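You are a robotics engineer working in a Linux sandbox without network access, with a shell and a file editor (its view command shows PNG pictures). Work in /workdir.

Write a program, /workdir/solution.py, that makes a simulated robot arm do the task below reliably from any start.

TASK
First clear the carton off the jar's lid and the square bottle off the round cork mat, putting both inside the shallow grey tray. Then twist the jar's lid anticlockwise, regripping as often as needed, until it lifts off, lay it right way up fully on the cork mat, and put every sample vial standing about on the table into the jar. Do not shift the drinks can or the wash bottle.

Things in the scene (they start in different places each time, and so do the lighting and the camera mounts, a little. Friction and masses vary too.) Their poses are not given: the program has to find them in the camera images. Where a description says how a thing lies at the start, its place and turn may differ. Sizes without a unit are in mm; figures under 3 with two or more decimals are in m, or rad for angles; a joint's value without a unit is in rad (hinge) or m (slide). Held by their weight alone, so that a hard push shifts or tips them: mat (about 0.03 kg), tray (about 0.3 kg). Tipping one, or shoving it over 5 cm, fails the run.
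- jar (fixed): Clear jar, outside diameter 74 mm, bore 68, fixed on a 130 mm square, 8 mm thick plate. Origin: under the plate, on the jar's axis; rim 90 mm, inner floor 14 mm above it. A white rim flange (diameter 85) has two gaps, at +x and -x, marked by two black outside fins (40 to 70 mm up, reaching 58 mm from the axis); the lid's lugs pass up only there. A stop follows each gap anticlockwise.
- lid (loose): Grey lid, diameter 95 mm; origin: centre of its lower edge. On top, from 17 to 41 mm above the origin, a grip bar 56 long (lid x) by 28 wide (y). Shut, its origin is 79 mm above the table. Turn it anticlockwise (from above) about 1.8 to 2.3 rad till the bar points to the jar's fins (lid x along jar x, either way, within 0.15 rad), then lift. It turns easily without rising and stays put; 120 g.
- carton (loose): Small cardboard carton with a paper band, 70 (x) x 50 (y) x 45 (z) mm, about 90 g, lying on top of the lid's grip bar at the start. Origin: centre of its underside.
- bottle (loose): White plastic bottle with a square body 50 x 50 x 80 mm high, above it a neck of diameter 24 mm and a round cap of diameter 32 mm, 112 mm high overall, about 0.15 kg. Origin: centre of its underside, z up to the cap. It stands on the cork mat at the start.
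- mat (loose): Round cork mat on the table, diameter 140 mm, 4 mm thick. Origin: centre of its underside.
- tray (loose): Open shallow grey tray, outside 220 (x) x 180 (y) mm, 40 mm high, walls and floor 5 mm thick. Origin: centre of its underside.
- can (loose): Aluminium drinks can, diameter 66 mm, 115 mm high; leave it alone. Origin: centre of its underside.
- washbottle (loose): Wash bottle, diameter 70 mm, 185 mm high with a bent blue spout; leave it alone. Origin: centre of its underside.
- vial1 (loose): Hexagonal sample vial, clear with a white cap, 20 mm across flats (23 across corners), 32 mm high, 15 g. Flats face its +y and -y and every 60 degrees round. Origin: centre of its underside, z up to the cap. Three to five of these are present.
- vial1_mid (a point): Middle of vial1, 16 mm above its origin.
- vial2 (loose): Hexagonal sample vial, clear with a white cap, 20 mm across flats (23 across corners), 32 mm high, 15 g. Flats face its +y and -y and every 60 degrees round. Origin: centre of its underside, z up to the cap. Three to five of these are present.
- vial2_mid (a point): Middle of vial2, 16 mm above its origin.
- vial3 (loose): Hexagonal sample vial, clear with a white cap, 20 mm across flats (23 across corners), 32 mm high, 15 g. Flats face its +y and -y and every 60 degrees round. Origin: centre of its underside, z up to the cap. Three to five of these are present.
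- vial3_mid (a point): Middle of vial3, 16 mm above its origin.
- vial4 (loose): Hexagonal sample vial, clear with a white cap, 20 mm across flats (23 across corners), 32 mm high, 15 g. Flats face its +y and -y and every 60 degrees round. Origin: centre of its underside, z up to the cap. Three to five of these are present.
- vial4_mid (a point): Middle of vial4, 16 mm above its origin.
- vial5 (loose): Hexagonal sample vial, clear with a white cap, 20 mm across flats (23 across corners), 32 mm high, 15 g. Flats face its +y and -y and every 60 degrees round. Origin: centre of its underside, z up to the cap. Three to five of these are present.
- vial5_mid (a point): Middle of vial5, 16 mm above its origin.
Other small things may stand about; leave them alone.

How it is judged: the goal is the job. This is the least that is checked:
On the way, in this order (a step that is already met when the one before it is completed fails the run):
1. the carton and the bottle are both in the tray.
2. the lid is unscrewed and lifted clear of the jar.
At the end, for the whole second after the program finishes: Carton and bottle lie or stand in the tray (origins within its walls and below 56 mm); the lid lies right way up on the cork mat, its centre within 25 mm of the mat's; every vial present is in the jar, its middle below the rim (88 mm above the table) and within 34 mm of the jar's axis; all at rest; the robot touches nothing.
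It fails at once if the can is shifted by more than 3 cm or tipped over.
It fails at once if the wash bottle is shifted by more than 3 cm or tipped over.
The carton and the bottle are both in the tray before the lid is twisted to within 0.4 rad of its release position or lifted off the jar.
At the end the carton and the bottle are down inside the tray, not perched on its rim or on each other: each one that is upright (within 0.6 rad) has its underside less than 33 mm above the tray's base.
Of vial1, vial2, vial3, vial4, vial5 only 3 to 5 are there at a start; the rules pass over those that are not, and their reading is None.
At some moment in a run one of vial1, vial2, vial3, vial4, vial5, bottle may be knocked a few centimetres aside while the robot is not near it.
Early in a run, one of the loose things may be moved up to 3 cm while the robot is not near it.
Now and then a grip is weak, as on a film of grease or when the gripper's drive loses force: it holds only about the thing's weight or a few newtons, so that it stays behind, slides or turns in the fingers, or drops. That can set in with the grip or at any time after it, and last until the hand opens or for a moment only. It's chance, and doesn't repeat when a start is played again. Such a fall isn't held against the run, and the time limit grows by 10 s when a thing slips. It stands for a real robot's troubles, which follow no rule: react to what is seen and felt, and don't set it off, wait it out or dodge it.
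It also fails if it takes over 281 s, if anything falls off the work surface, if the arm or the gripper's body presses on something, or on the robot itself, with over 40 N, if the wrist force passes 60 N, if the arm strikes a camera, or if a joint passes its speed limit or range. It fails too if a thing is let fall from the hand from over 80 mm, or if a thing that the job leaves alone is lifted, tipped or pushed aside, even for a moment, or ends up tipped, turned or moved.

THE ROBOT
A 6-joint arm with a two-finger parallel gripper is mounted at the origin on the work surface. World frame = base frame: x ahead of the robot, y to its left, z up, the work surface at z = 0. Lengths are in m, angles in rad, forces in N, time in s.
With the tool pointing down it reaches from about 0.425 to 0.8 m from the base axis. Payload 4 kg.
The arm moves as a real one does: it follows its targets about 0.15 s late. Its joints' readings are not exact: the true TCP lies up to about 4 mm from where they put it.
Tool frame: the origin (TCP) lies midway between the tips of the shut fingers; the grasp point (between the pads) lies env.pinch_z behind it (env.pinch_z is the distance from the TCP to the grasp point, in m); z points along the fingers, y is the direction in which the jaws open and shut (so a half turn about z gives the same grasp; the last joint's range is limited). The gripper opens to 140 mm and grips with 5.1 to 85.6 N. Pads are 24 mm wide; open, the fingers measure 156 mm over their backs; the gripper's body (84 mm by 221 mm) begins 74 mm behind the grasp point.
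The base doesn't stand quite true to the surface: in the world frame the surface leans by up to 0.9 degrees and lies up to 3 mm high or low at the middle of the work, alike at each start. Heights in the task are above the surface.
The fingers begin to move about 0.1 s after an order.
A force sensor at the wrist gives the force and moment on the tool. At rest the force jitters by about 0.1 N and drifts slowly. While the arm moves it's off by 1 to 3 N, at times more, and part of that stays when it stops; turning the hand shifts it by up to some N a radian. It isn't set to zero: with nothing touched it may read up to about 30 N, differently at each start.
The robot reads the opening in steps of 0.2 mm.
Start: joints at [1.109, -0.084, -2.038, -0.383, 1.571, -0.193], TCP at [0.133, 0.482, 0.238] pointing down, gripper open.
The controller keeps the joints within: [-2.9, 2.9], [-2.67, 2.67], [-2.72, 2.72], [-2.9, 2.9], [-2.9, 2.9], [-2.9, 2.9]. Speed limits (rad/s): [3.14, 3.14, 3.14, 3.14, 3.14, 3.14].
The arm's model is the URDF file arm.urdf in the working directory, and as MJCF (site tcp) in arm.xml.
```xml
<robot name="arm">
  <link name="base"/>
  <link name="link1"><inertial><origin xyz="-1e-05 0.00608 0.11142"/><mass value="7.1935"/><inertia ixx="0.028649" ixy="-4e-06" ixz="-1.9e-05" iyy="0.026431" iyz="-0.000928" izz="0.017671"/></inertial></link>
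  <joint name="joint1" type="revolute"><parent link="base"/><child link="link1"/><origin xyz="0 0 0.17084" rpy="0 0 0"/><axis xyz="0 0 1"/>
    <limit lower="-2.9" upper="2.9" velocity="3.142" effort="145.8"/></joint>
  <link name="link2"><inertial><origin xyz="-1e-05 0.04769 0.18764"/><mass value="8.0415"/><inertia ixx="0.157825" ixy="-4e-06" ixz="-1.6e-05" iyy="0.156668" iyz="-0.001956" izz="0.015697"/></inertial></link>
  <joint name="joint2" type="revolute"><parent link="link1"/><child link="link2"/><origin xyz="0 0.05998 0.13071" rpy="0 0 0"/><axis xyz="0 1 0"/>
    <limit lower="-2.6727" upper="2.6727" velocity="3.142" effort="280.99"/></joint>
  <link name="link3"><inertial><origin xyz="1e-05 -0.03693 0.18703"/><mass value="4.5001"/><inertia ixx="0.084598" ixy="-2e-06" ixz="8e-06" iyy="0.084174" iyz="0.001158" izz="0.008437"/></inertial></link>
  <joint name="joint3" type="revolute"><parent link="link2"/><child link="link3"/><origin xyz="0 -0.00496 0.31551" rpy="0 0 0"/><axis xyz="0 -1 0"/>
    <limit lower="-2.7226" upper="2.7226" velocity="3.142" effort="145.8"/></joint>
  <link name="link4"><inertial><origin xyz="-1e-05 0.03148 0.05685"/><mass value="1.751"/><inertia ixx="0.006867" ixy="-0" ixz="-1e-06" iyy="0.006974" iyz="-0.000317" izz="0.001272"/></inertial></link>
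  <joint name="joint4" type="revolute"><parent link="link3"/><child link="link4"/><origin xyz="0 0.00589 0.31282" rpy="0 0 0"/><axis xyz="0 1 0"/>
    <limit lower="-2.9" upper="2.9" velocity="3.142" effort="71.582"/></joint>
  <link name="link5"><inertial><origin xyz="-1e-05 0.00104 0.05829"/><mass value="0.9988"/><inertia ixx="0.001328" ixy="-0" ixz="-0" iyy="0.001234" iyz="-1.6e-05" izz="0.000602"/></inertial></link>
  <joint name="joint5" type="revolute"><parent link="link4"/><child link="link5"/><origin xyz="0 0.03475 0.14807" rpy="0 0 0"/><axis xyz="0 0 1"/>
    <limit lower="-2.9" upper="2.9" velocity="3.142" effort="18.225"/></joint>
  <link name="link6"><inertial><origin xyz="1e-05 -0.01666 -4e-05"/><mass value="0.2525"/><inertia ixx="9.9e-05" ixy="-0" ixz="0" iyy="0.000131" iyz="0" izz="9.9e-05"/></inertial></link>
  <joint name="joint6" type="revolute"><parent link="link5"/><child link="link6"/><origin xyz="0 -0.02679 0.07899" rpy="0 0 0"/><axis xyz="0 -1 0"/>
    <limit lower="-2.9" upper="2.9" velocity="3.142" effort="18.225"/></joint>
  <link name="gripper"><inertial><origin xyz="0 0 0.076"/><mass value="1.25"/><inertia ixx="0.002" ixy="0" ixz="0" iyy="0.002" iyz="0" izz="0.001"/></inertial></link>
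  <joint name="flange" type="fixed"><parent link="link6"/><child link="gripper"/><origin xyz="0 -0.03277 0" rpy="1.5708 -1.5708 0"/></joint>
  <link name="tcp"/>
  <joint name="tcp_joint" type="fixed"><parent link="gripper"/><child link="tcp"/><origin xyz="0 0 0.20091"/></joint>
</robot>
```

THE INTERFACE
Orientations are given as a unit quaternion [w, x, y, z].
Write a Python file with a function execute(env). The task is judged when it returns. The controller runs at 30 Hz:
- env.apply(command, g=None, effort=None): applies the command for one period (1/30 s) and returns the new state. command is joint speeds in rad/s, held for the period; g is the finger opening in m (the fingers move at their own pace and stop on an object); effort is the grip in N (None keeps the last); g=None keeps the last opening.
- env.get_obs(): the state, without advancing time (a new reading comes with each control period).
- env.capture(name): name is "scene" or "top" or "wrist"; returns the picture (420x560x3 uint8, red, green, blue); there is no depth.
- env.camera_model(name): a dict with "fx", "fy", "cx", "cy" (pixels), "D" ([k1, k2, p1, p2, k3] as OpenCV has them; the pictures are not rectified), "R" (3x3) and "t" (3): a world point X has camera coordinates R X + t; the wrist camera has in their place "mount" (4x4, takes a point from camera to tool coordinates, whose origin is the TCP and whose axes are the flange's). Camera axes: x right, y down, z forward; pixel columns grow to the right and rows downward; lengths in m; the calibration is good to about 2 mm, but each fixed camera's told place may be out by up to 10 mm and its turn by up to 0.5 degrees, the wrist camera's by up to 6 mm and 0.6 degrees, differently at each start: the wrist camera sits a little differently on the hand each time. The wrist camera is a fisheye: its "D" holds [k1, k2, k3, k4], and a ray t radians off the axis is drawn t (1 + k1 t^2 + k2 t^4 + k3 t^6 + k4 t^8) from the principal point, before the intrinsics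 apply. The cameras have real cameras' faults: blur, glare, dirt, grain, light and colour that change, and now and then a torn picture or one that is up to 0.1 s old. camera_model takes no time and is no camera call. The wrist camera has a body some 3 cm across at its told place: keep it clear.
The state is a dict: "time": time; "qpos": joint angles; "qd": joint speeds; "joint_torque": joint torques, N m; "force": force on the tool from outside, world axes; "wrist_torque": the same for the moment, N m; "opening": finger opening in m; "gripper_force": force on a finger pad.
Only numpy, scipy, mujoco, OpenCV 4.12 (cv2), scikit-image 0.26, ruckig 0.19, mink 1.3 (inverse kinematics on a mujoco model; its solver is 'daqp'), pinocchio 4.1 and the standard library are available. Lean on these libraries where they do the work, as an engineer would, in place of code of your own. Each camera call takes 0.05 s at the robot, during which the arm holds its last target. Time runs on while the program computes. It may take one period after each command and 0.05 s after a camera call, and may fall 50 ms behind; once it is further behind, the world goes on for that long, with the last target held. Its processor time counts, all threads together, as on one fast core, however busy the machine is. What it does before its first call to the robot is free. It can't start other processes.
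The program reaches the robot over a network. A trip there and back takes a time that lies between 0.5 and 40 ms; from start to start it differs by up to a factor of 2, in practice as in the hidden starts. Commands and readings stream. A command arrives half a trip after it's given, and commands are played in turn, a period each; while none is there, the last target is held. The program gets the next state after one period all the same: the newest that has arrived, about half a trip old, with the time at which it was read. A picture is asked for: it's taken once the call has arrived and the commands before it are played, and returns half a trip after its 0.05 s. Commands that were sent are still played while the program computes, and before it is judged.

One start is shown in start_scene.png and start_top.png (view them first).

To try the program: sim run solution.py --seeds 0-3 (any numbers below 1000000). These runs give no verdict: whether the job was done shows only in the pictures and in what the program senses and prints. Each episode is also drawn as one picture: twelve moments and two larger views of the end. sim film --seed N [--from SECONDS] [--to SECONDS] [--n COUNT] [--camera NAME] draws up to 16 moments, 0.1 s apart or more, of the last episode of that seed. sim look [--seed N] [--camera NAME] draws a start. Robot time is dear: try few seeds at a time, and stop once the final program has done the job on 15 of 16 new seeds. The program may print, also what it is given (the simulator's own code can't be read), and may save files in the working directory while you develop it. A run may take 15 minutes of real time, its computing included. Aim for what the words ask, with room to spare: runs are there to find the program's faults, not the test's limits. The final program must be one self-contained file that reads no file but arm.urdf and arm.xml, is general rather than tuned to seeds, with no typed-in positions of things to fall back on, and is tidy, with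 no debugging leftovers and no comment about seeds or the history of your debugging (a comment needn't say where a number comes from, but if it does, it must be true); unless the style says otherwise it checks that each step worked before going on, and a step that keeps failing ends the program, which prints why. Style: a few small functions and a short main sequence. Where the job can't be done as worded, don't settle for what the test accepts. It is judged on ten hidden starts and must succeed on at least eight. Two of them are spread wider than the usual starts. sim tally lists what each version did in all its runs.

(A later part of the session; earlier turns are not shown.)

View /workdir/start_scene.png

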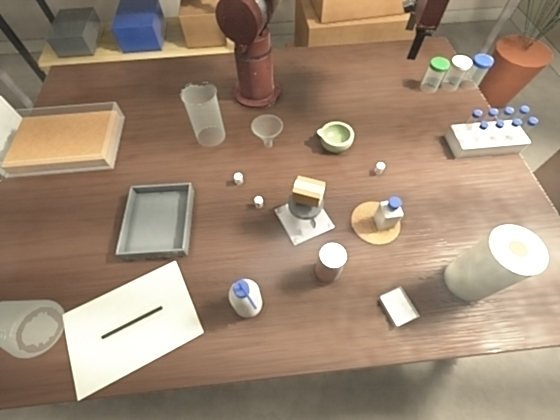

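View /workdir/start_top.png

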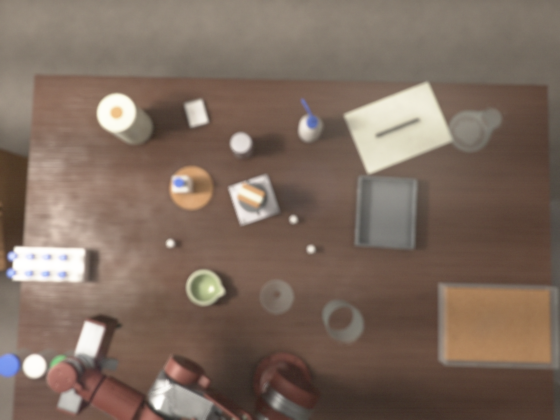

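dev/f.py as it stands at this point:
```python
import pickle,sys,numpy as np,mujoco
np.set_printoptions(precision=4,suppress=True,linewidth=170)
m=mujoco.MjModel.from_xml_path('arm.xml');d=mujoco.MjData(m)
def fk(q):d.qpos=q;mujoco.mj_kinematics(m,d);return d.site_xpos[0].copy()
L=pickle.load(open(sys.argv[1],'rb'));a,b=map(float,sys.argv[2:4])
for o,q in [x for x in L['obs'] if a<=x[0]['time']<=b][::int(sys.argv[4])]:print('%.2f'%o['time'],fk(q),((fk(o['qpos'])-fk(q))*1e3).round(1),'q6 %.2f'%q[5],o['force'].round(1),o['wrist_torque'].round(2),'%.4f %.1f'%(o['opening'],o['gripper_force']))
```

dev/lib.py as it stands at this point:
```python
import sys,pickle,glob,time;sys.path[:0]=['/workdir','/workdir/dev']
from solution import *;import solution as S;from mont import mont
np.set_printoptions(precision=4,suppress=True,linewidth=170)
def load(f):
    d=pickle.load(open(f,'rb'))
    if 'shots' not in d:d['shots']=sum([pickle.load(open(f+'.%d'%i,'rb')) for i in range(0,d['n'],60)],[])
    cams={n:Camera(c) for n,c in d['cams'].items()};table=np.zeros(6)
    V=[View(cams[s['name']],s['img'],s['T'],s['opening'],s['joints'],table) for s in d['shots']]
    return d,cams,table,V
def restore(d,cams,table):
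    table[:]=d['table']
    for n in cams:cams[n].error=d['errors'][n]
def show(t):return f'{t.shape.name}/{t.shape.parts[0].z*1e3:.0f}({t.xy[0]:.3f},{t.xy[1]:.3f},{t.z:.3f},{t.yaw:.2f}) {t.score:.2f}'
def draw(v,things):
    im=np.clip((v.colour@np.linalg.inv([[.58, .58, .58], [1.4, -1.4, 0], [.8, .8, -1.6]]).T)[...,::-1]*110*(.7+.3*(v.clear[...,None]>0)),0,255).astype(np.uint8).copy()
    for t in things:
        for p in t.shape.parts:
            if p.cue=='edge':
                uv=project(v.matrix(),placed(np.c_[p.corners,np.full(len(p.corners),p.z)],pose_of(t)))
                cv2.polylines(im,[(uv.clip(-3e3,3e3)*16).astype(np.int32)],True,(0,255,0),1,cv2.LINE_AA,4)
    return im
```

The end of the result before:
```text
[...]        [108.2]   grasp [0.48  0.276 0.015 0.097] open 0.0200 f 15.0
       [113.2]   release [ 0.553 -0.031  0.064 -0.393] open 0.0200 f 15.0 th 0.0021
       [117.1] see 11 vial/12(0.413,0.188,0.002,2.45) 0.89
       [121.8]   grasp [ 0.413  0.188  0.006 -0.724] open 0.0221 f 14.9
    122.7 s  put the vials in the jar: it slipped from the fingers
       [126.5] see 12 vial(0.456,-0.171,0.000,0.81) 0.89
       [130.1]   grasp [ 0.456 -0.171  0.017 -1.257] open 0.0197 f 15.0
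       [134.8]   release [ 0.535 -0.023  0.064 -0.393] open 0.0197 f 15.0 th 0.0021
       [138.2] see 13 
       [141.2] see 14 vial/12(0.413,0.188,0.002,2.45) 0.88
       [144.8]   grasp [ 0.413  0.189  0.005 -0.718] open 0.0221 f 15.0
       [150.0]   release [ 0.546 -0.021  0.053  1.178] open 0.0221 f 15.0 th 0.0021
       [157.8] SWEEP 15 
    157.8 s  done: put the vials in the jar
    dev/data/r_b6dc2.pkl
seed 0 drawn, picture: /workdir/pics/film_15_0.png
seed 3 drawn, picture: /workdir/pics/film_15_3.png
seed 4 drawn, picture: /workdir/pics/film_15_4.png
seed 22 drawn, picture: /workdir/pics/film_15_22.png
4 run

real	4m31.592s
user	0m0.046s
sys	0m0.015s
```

View /workdir/pics/film_15_0.png

View /workdir/pics/film_15_22.png

```bash
cd /workdir; python dev/f.py dev/data/r_7e0e5.pkl 158.5 164 4; echo; python dev/f.py dev/data/r_b6dc2.pkl 121.2 122.7 2; python dev/f.py dev/data/r_64200.pkl 145.5 148.6 6
python - <<'E'
import sys;sys.path.insert(0,'dev');from lib import *
ims=[]
for f,looks in(('64200',(4,15,16)),('e0636',(13,)),('b6dc2',(10,11,4)),('7e0e5',(14,))):
    d,cams,table,V=load(f'dev/data/r_{f}.pkl');restore(d,cams,table)
    for l in looks:
        L=d['looks'][l];c=L['found'][-1][0] if L['found'] else L['centre']
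        for i in L['views'][::2]:
            u=project(V[i].matrix(),np.array([[*c,.02]]))[0];im=draw(V[i],[]);ims.append(cv2.resize(cv2.getRectSubPix(im,(200,200),tuple(map(float,u))),None,fx=2,fy=2,interpolation=2))
mont(ims,4,'dev/a.png')
E
```

View /workdir/dev/a.png

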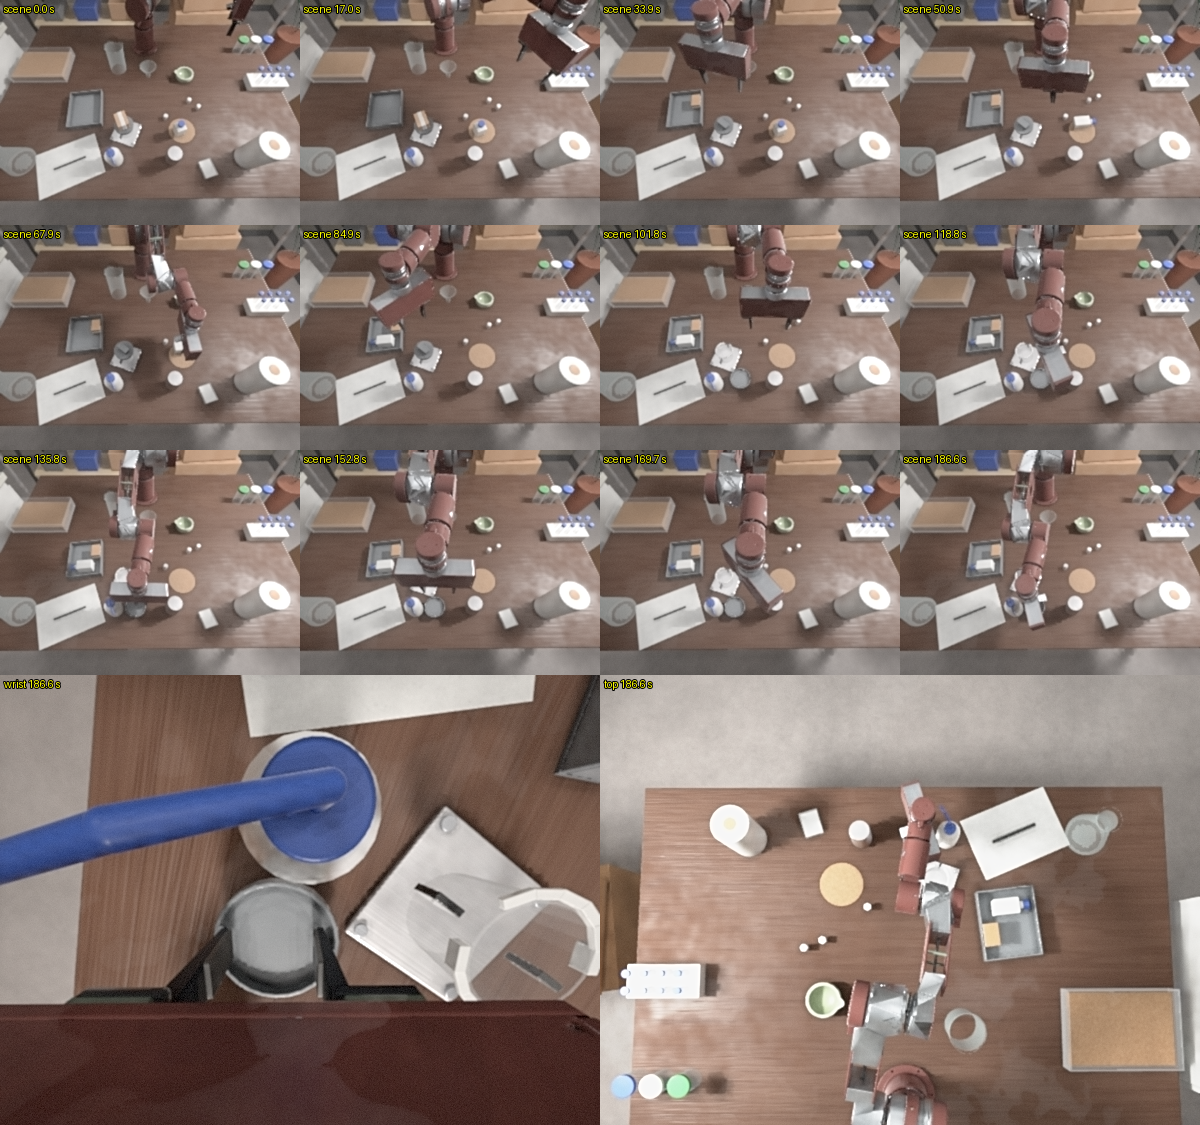

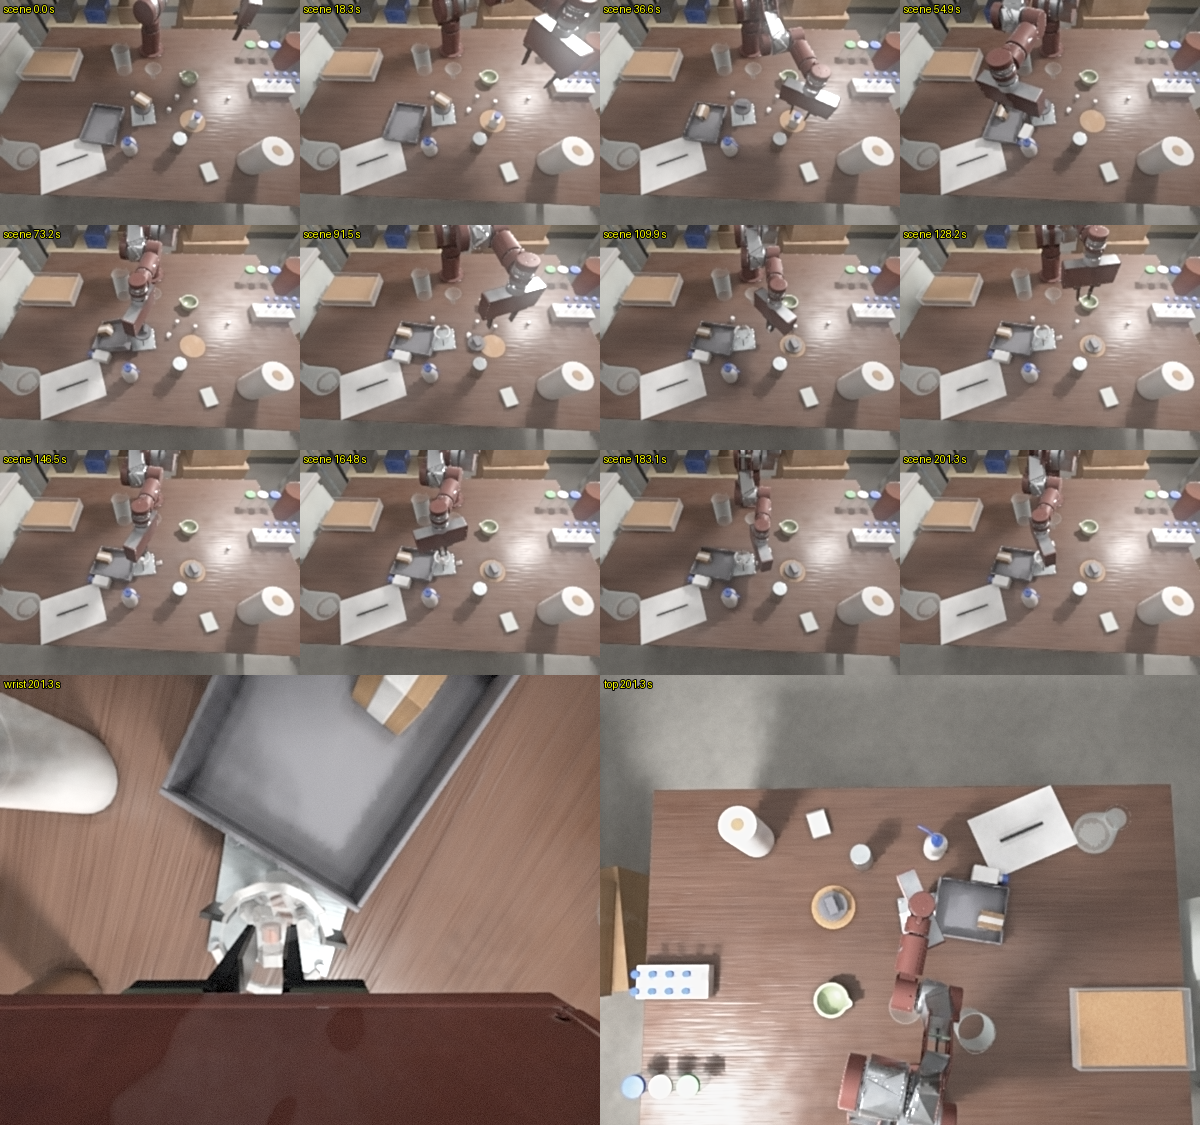

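```text
158.51 [ 0.6362 -0.0447  0.1292] [-15.2  25.9   0.6] q6 -0.02 [2.8 0.5 0.3] [ 0.03 -0.02  0.01] 0.0221 14.9
158.64 [ 0.6519 -0.0695  0.1295] [-16.7  28.1   0.4] q6 -0.29 [ 2.6  1.5 -0.9] [-0.   -0.04  0.03] 0.0221 14.9
158.78 [ 0.6648 -0.0898  0.1297] [-14.5  24.    0. ] q6 -0.51 [5.8 0.2 0.8] [-0.05 -0.08  0.02] 0.0221 14.9
158.91 [ 0.6725 -0.1019  0.1299] [-9.6 15.3 -0.3] q6 -0.64 [5.1 0.1 0.4] [-0.08 -0.09  0.01] 0.0221 14.9
159.04 [ 0.6751 -0.1059  0.1299] [-4.2  6.2 -0.5] q6 -0.69 [ 3.8 -0.2 -0.5] [-0.08 -0.1   0.  ] 0.0221 14.9
159.18 [ 0.6751 -0.1061  0.1299] [-1.   1.2 -0.6] q6 -0.69 [ 4.5  0.3 -0.3] [-0.06 -0.07  0.  ] 0.0221 15.0
159.31 [ 0.6752 -0.1061  0.1265] [-0.1  0.7  3.4] q6 -0.69 [4.4 0.8 0.5] [-0.02 -0.06  0.  ] 0.0221 15.0
159.44 [ 0.6753 -0.1062  0.1149] [ 1.2  0.3 13. ] q6 -0.69 [5.  0.1 1.3] [-0.02 -0.07 -0.  ] 0.0221 15.0
159.57 [ 0.6753 -0.1062  0.1109] [0.2 0.3 5.9] q6 -0.69 [ 4.8  0.6 -1. ] [-0.02 -0.06  0.  ] 0.0221 15.0
159.71 [ 0.6753 -0.1062  0.1109] [-0.5  0.3  0.2] q6 -0.69 [ 3.4  0.3 -0.8] [-0.02 -0.05 -0.  ] 0.0221 15.0
159.84 [ 0.6753 -0.1062  0.1109] [ 0.7 -0.1  1.3] q6 -0.69 [4.2 0.3 0.7] [-0.01 -0.05  0.  ] 0.0221 15.0
159.97 [ 0.6753 -0.1062  0.1105] [ 0.7 -0.1  1.7] q6 -0.69 [3.9 0.7 0.4] [-0.01 -0.07  0.01] 0.0221 15.0
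160.11 [ 0.6754 -0.1062  0.1056] [ 1.1 -0.2  6.3] q6 -0.69 [3.9 0.4 1. ] [-0.   -0.05 -0.01] 0.0221 15.0
160.24 [ 0.6754 -0.1063  0.1003] [ 0.8 -0.1  7. ] q6 -0.69 [4.2 0.5 0.2] [-0.01 -0.04 -0.  ] 0.0221 15.0
160.38 [ 0.6755 -0.1063  0.0949] [ 0.4 -0.   6.5] q6 -0.69 [4.5 0.2 0.2] [-0.02 -0.05 -0.  ] 0.0221 15.0
160.51 [ 0.6755 -0.1063  0.0896] [ 0.5 -0.1  6.7] q6 -0.69 [4.2 0.4 0.7] [-0.01 -0.04  0.  ] 0.0221 15.0
160.64 [ 0.6756 -0.1064  0.0843] [ 0.5 -0.1  6.8] q6 -0.69 [4.1 0.8 0.3] [-0.01 -0.05 -0.01] 0.0221 15.0
160.78 [ 0.6764 -0.1065  0.0867] [ 2.1 -0.3  2.4] q6 -0.69 [ 3.6  2.1 12.1] [ 0.2   0.2  -0.02] 0.0221 15.0
160.91 [ 0.6768 -0.1065  0.0892] [ 1.5 -0.4 -0.1] q6 -0.69 [3.8 1.4 7.2] [ 0.12  0.13 -0.02] 0.0221 15.0
161.04 [ 0.6768 -0.1065  0.0892] [ 0.6 -0.2  0.1] q6 -0.69 [4.1 1.  3.2] [ 0.03  0.04 -0.  ] 0.0221 15.0
161.18 [ 0.6768 -0.1065  0.0892] [ 0.3 -0.1  0.1] q6 -0.69 [4.1 0.5 2.7] [0.01 0.02 0.  ] 0.0221 15.0
161.31 [ 0.6768 -0.1065  0.0892] [ 0.2 -0.1  0.1] q6 -0.69 [3.9 0.4 1.5] [ 0.   -0.01  0.01] 0.0221 15.0
161.44 [ 0.6768 -0.1065  0.0892] [ 0.1 -0.1  0.2] q6 -0.69 [3.9 0.6 0.7] [-0.01 -0.03 -0.01] 0.0221 15.0
161.57 [ 0.6768 -0.1065  0.0897] [ 0.1 -0.1 -0.2] q6 -0.69 [4.1 0.2 0.2] [-0.02 -0.05 -0.01] 0.0221 15.0
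161.71 [ 0.6767 -0.1064  0.1002] [-0.  -0.1 -9.9] q6 -0.69 [ 4.1  0.2 -0.6] [-0.03 -0.07 -0.  ] 0.0221 15.0
161.84 [ 0.6766 -0.1063  0.12  ] [ -0.5  -0.  -20.4] q6 -0.69 [ 3.9 -0.  -1.5] [-0.   -0.03 -0.  ] 0.0221 15.0
161.97 [ 0.6765 -0.1062  0.1296] [ 1.6 -0.7 -9.5] q6 -0.69 [3.2 0.1 1.3] [-0.02 -0.05  0.  ] 0.0221 15.0
162.11 [ 0.6765 -0.1062  0.13  ] [ 1.9 -0.7  1. ] q6 -0.69 [4.6 0.9 1.5] [-0.03 -0.06 -0.01] 0.0221 15.0
162.24 [ 0.676  -0.1063  0.1299] [ 0.5 -0.  -0.1] q6 -0.67 [ 4.   0.8 -0.3] [-0.02 -0.04 -0.  ] 0.0221 15.0
162.38 [ 0.6733 -0.1067  0.1299] [3.  0.4 0.6] q6 -0.59 [3.9 0.5 0.6] [-0.02 -0.08  0.  ] 0.0221 15.0
162.51 [ 0.6689 -0.1075  0.1299] [4.9 1.6 0.4] q6 -0.46 [ 4.2  0.9 -0.1] [-0.   -0.07  0.  ] 0.0221 15.0
162.64 [ 0.665  -0.1081  0.1299] [4.7 1.5 0.6] q6 -0.35 [ 3.3  0.4 -0.3] [-0.03 -0.05 -0.01] 0.0221 15.0
162.78 [ 0.6636 -0.1084  0.1298] [2.5 1.1 0.7] q6 -0.30 [4.4 0.  0.1] [-0.01 -0.04 -0.01] 0.0221 15.0
162.91 [ 0.6636 -0.1084  0.1298] [0.9 0.8 0.8] q6 -0.30 [4.1 0.5 0.1] [-0.02 -0.03  0.01] 0.0221 15.0
163.04 [ 0.6636 -0.1084  0.1264] [0.7 0.5 4.3] q6 -0.30 [4.5 0.5 0.3] [-0.03 -0.05  0.01] 0.0221 15.0
163.18 [ 0.6637 -0.1085  0.1148] [ 1.8 -0.  14.3] q6 -0.30 [4.5 0.3 1.7] [-0.02 -0.06  0.01] 0.0221 15.0
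163.31 [ 0.6638 -0.1085  0.1108] [0.1 0.1 6. ] q6 -0.30 [ 4.4  0.8 -0.7] [-0.02 -0.06  0.02] 0.0221 15.0
163.44 [ 0.6638 -0.1085  0.1108] [-0.4  0.1  0.4] q6 -0.30 [ 4.2  0.7 -0.5] [-0.02 -0.05  0.01] 0.0221 15.0
163.57 [ 0.6638 -0.1085  0.1108] [ 0.6 -0.1  1.3] q6 -0.30 [4.  0.5 0.5] [-0.02 -0.07  0.  ] 0.0221 15.0
163.71 [ 0.6638 -0.1085  0.1104] [ 0.7 -0.2  1.8] q6 -0.30 [4.1 0.9 0.5] [-0.02 -0.07  0.01] 0.0221 15.0
163.84 [ 0.6638 -0.1085  0.1055] [ 1.  -0.2  6.2] q6 -0.30 [4.2 0.3 1.1] [-0.   -0.04 -0.  ] 0.0221 15.0
163.97 [ 0.6639 -0.1086  0.1002] [ 0.8 -0.2  7. ] q6 -0.30 [ 4.6 -0.   0.7] [-0.02 -0.06  0.02] 0.0221 15.0

121.22 [0.4132 0.1877 0.0046] [0.3 0.1 1.1] q6 0.95 [-8.6 -0.5 -3. ] [-0.05  0.25  0.02] 0.0441 0.0
121.29 [0.4132 0.1877 0.0046] [0.3 0.1 0.6] q6 0.95 [-9.1 -0.7 -2.8] [-0.04  0.25  0.01] 0.0441 0.0
121.36 [0.4132 0.1877 0.0046] [0.6 0.2 0.5] q6 0.95 [-8.9 -0.3 -2.9] [-0.04  0.25  0.01] 0.0441 0.0
121.42 [0.4132 0.1877 0.0046] [0.7 0.2 0.6] q6 0.95 [-8.9 -0.3 -2.7] [-0.02  0.24  0.01] 0.0441 0.0
121.49 [0.4132 0.1877 0.0046] [0.8 0.2 0.7] q6 0.95 [-8.8 -0.2 -2.9] [-0.04  0.24  0.  ] 0.0441 0.0
121.56 [0.4132 0.1877 0.0046] [0.8 0.2 0.7] q6 0.95 [-8.8 -0.2 -2.9] [-0.02  0.25  0.01] 0.0378 0.0
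121.62 [0.4132 0.1877 0.0046] [0.7 0.2 0.6] q6 0.95 [-9.  -0.7 -3.1] [-0.07  0.24  0.01] 0.0252 0.0
121.69 [0.4132 0.1877 0.0046] [0.8 0.2 0.6] q6 0.95 [-8.8 -0.1 -2.5] [-0.05  0.25  0.02] 0.0221 15.0
121.76 [0.4132 0.1877 0.0046] [0.8 0.2 0.6] q6 0.95 [-8.9 -0.1 -2.5] [-0.03  0.27  0.01] 0.0221 14.9
121.83 [0.4132 0.1877 0.0046] [0.8 0.2 0.6] q6 0.95 [-8.8 -0.1 -2.1] [-0.04  0.31  0.01] 0.0221 14.9
121.89 [0.4132 0.1877 0.0051] [0.8 0.2 0.2] q6 0.95 [-8.8 -0.2 -2.8] [-0.03  0.25  0.01] 0.0228 1.9
121.96 [0.4132 0.1877 0.0082] [ 0.7  0.2 -3. ] q6 0.95 [-9.3 -0.3 -3. ] [-0.03  0.23  0.01] 0.0230 0.4
122.03 [0.4131 0.1878 0.0159] [  0.6  -0.1 -10.2] q6 0.95 [-8.8 -0.4 -3.7] [-0.05  0.24  0.01] 0.0230 0.3
122.09 [0.413  0.1879 0.0276] [  0.2  -0.3 -18.9] q6 0.95 [-9.1 -0.5 -4.1] [-0.05  0.23  0.01] 0.0213 0.0
122.16 [0.4129 0.1881 0.0409] [  0.1  -0.4 -25.2] q6 0.95 [-9.2 -1.1 -3.7] [-0.04  0.26  0.01] 0.0132 0.2
122.22 [0.4132 0.1881 0.0386] [ -0.1  -0.2 -12.5] q6 0.95 [-8.4 -1.6 -4.5] [-0.05  0.25  0.01] 0.0046 0.0
122.29 [0.4129 0.1877 0.0205] [ 2.9  1.5 17.6] q6 0.95 [-9.7 -0.9  1.3] [-0.04  0.31  0.01] 0.0011 0.0
122.36 [0.4129 0.1877 0.0205] [ 5.8  2.2 17.7] q6 0.95 [-7.8  0.5  2.4] [0.03 0.05 0.03] 0.0004 0.0
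122.42 [0.4129 0.1877 0.0205] [0.7 0.3 6.4] q6 0.95 [-9.9 -1.7 -6.1] [-0.13  0.37  0.01] 0.0004 0.0
122.49 [0.4129 0.1877 0.0205] [-1.1  0.2  1.2] q6 0.95 [-8.7 -1.1 -4.4] [-0.03  0.28  0.02] 0.0004 0.0
122.56 [0.4129 0.1877 0.0205] [-0.5  0.2  0.3] q6 0.95 [-9.  -0.6 -2.7] [-0.06  0.22  0.  ] 0.0004 0.0
122.62 [0.4129 0.1877 0.0205] [-0.1  0.4  0.3] q6 0.95 [-9.2 -0.4 -2.8] [-0.03  0.26  0.01] 0.0004 0.0
122.69 [0.4129 0.1877 0.0205] [0.4 0.4 0.6] q6 0.95 [-8.9 -0.8 -3. ] [-0.03  0.24  0.02] 0.0004 0.0
145.53 [ 0.5306 -0.0319  0.1383] [-26.1 -15.4  -0.5] q6 -1.19 [ -4.4  -8.6 -14.9] [-0.72  0.1   0.11] 0.0200 10.1
145.72 [ 0.5509 -0.02    0.1385] [-14.7  -8.3  -1.1] q6 -1.35 [ -3.2  -7.4 -14.5] [-0.66 -0.12  0.21] 0.0200 10.1
145.93 [ 0.5544 -0.018   0.1385] [-2.9 -1.  -1.4] q6 -1.38 [ -3.   -8.  -14.9] [-0.63 -0.17  0.24] 0.0200 10.1
146.12 [ 0.5544 -0.018   0.135 ] [-0.2  0.   3.2] q6 -1.38 [ -3.   -9.1 -14.1] [-0.66 -0.14  0.25] 0.0200 10.1
146.32 [ 0.5546 -0.0181  0.1201] [ 1.3 -0.2 11.4] q6 -1.38 [ -3.9  -8.6 -13.2] [-0.68 -0.15  0.24] 0.0200 10.1
146.53 [ 0.5546 -0.0181  0.1195] [-0.2  0.1  0.5] q6 -1.38 [ -2.9  -8.5 -14.7] [-0.66 -0.12  0.24] 0.0200 10.1
146.72 [ 0.5546 -0.0181  0.1195] [ 0.8 -0.2  1.2] q6 -1.38 [ -3.5  -8.7 -14.5] [-0.68 -0.12  0.24] 0.0200 10.1
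146.93 [ 0.5547 -0.0182  0.1142] [ 1.  -0.1  5.9] q6 -1.38 [ -3.2  -8.9 -13.8] [-0.66 -0.13  0.25] 0.0200 10.1
147.12 [ 0.5548 -0.0182  0.1062] [0.4 0.  6.4] q6 -1.38 [ -3.3  -8.7 -14.3] [-0.66 -0.11  0.24] 0.0200 10.1
147.32 [ 0.5549 -0.0183  0.0982] [0.5 0.1 6.5] q6 -1.38 [ -3.3  -8.6 -14.2] [-0.67 -0.12  0.25] 0.0200 10.1
147.53 [ 0.555  -0.0184  0.0902] [0.6 0.1 6.6] q6 -1.38 [ -3.   -8.8 -14.9] [-0.67 -0.12  0.23] 0.0200 10.1
147.72 [ 0.5551 -0.0184  0.0822] [0.6 0.1 6.7] q6 -1.38 [ -3.4  -9.4 -14. ] [-0.64 -0.11  0.23] 0.0200 10.1
147.93 [ 0.5552 -0.0185  0.0742] [0.7 0.2 6.7] q6 -1.38 [ -3.6  -9.  -14.4] [-0.66 -0.12  0.22] 0.0200 10.1
148.12 [ 0.5553 -0.0186  0.0668] [0.7 0.2 6. ] q6 -1.38 [ -3.   -8.9 -14.4] [-0.66 -0.12  0.23] 0.0200 10.1
148.32 [ 0.5553 -0.0186  0.0665] [ 0.6 -0.   1.2] q6 -1.38 [ -3.5  -8.9 -13.5] [-0.67 -0.08  0.23] 0.0200 10.1
148.53 [ 0.5553 -0.0186  0.0665] [ 0.9 -0.1  1.2] q6 -1.38 [ -3.3  -8.8 -13. ] [-0.67 -0.07  0.24] 0.0200 10.1
```

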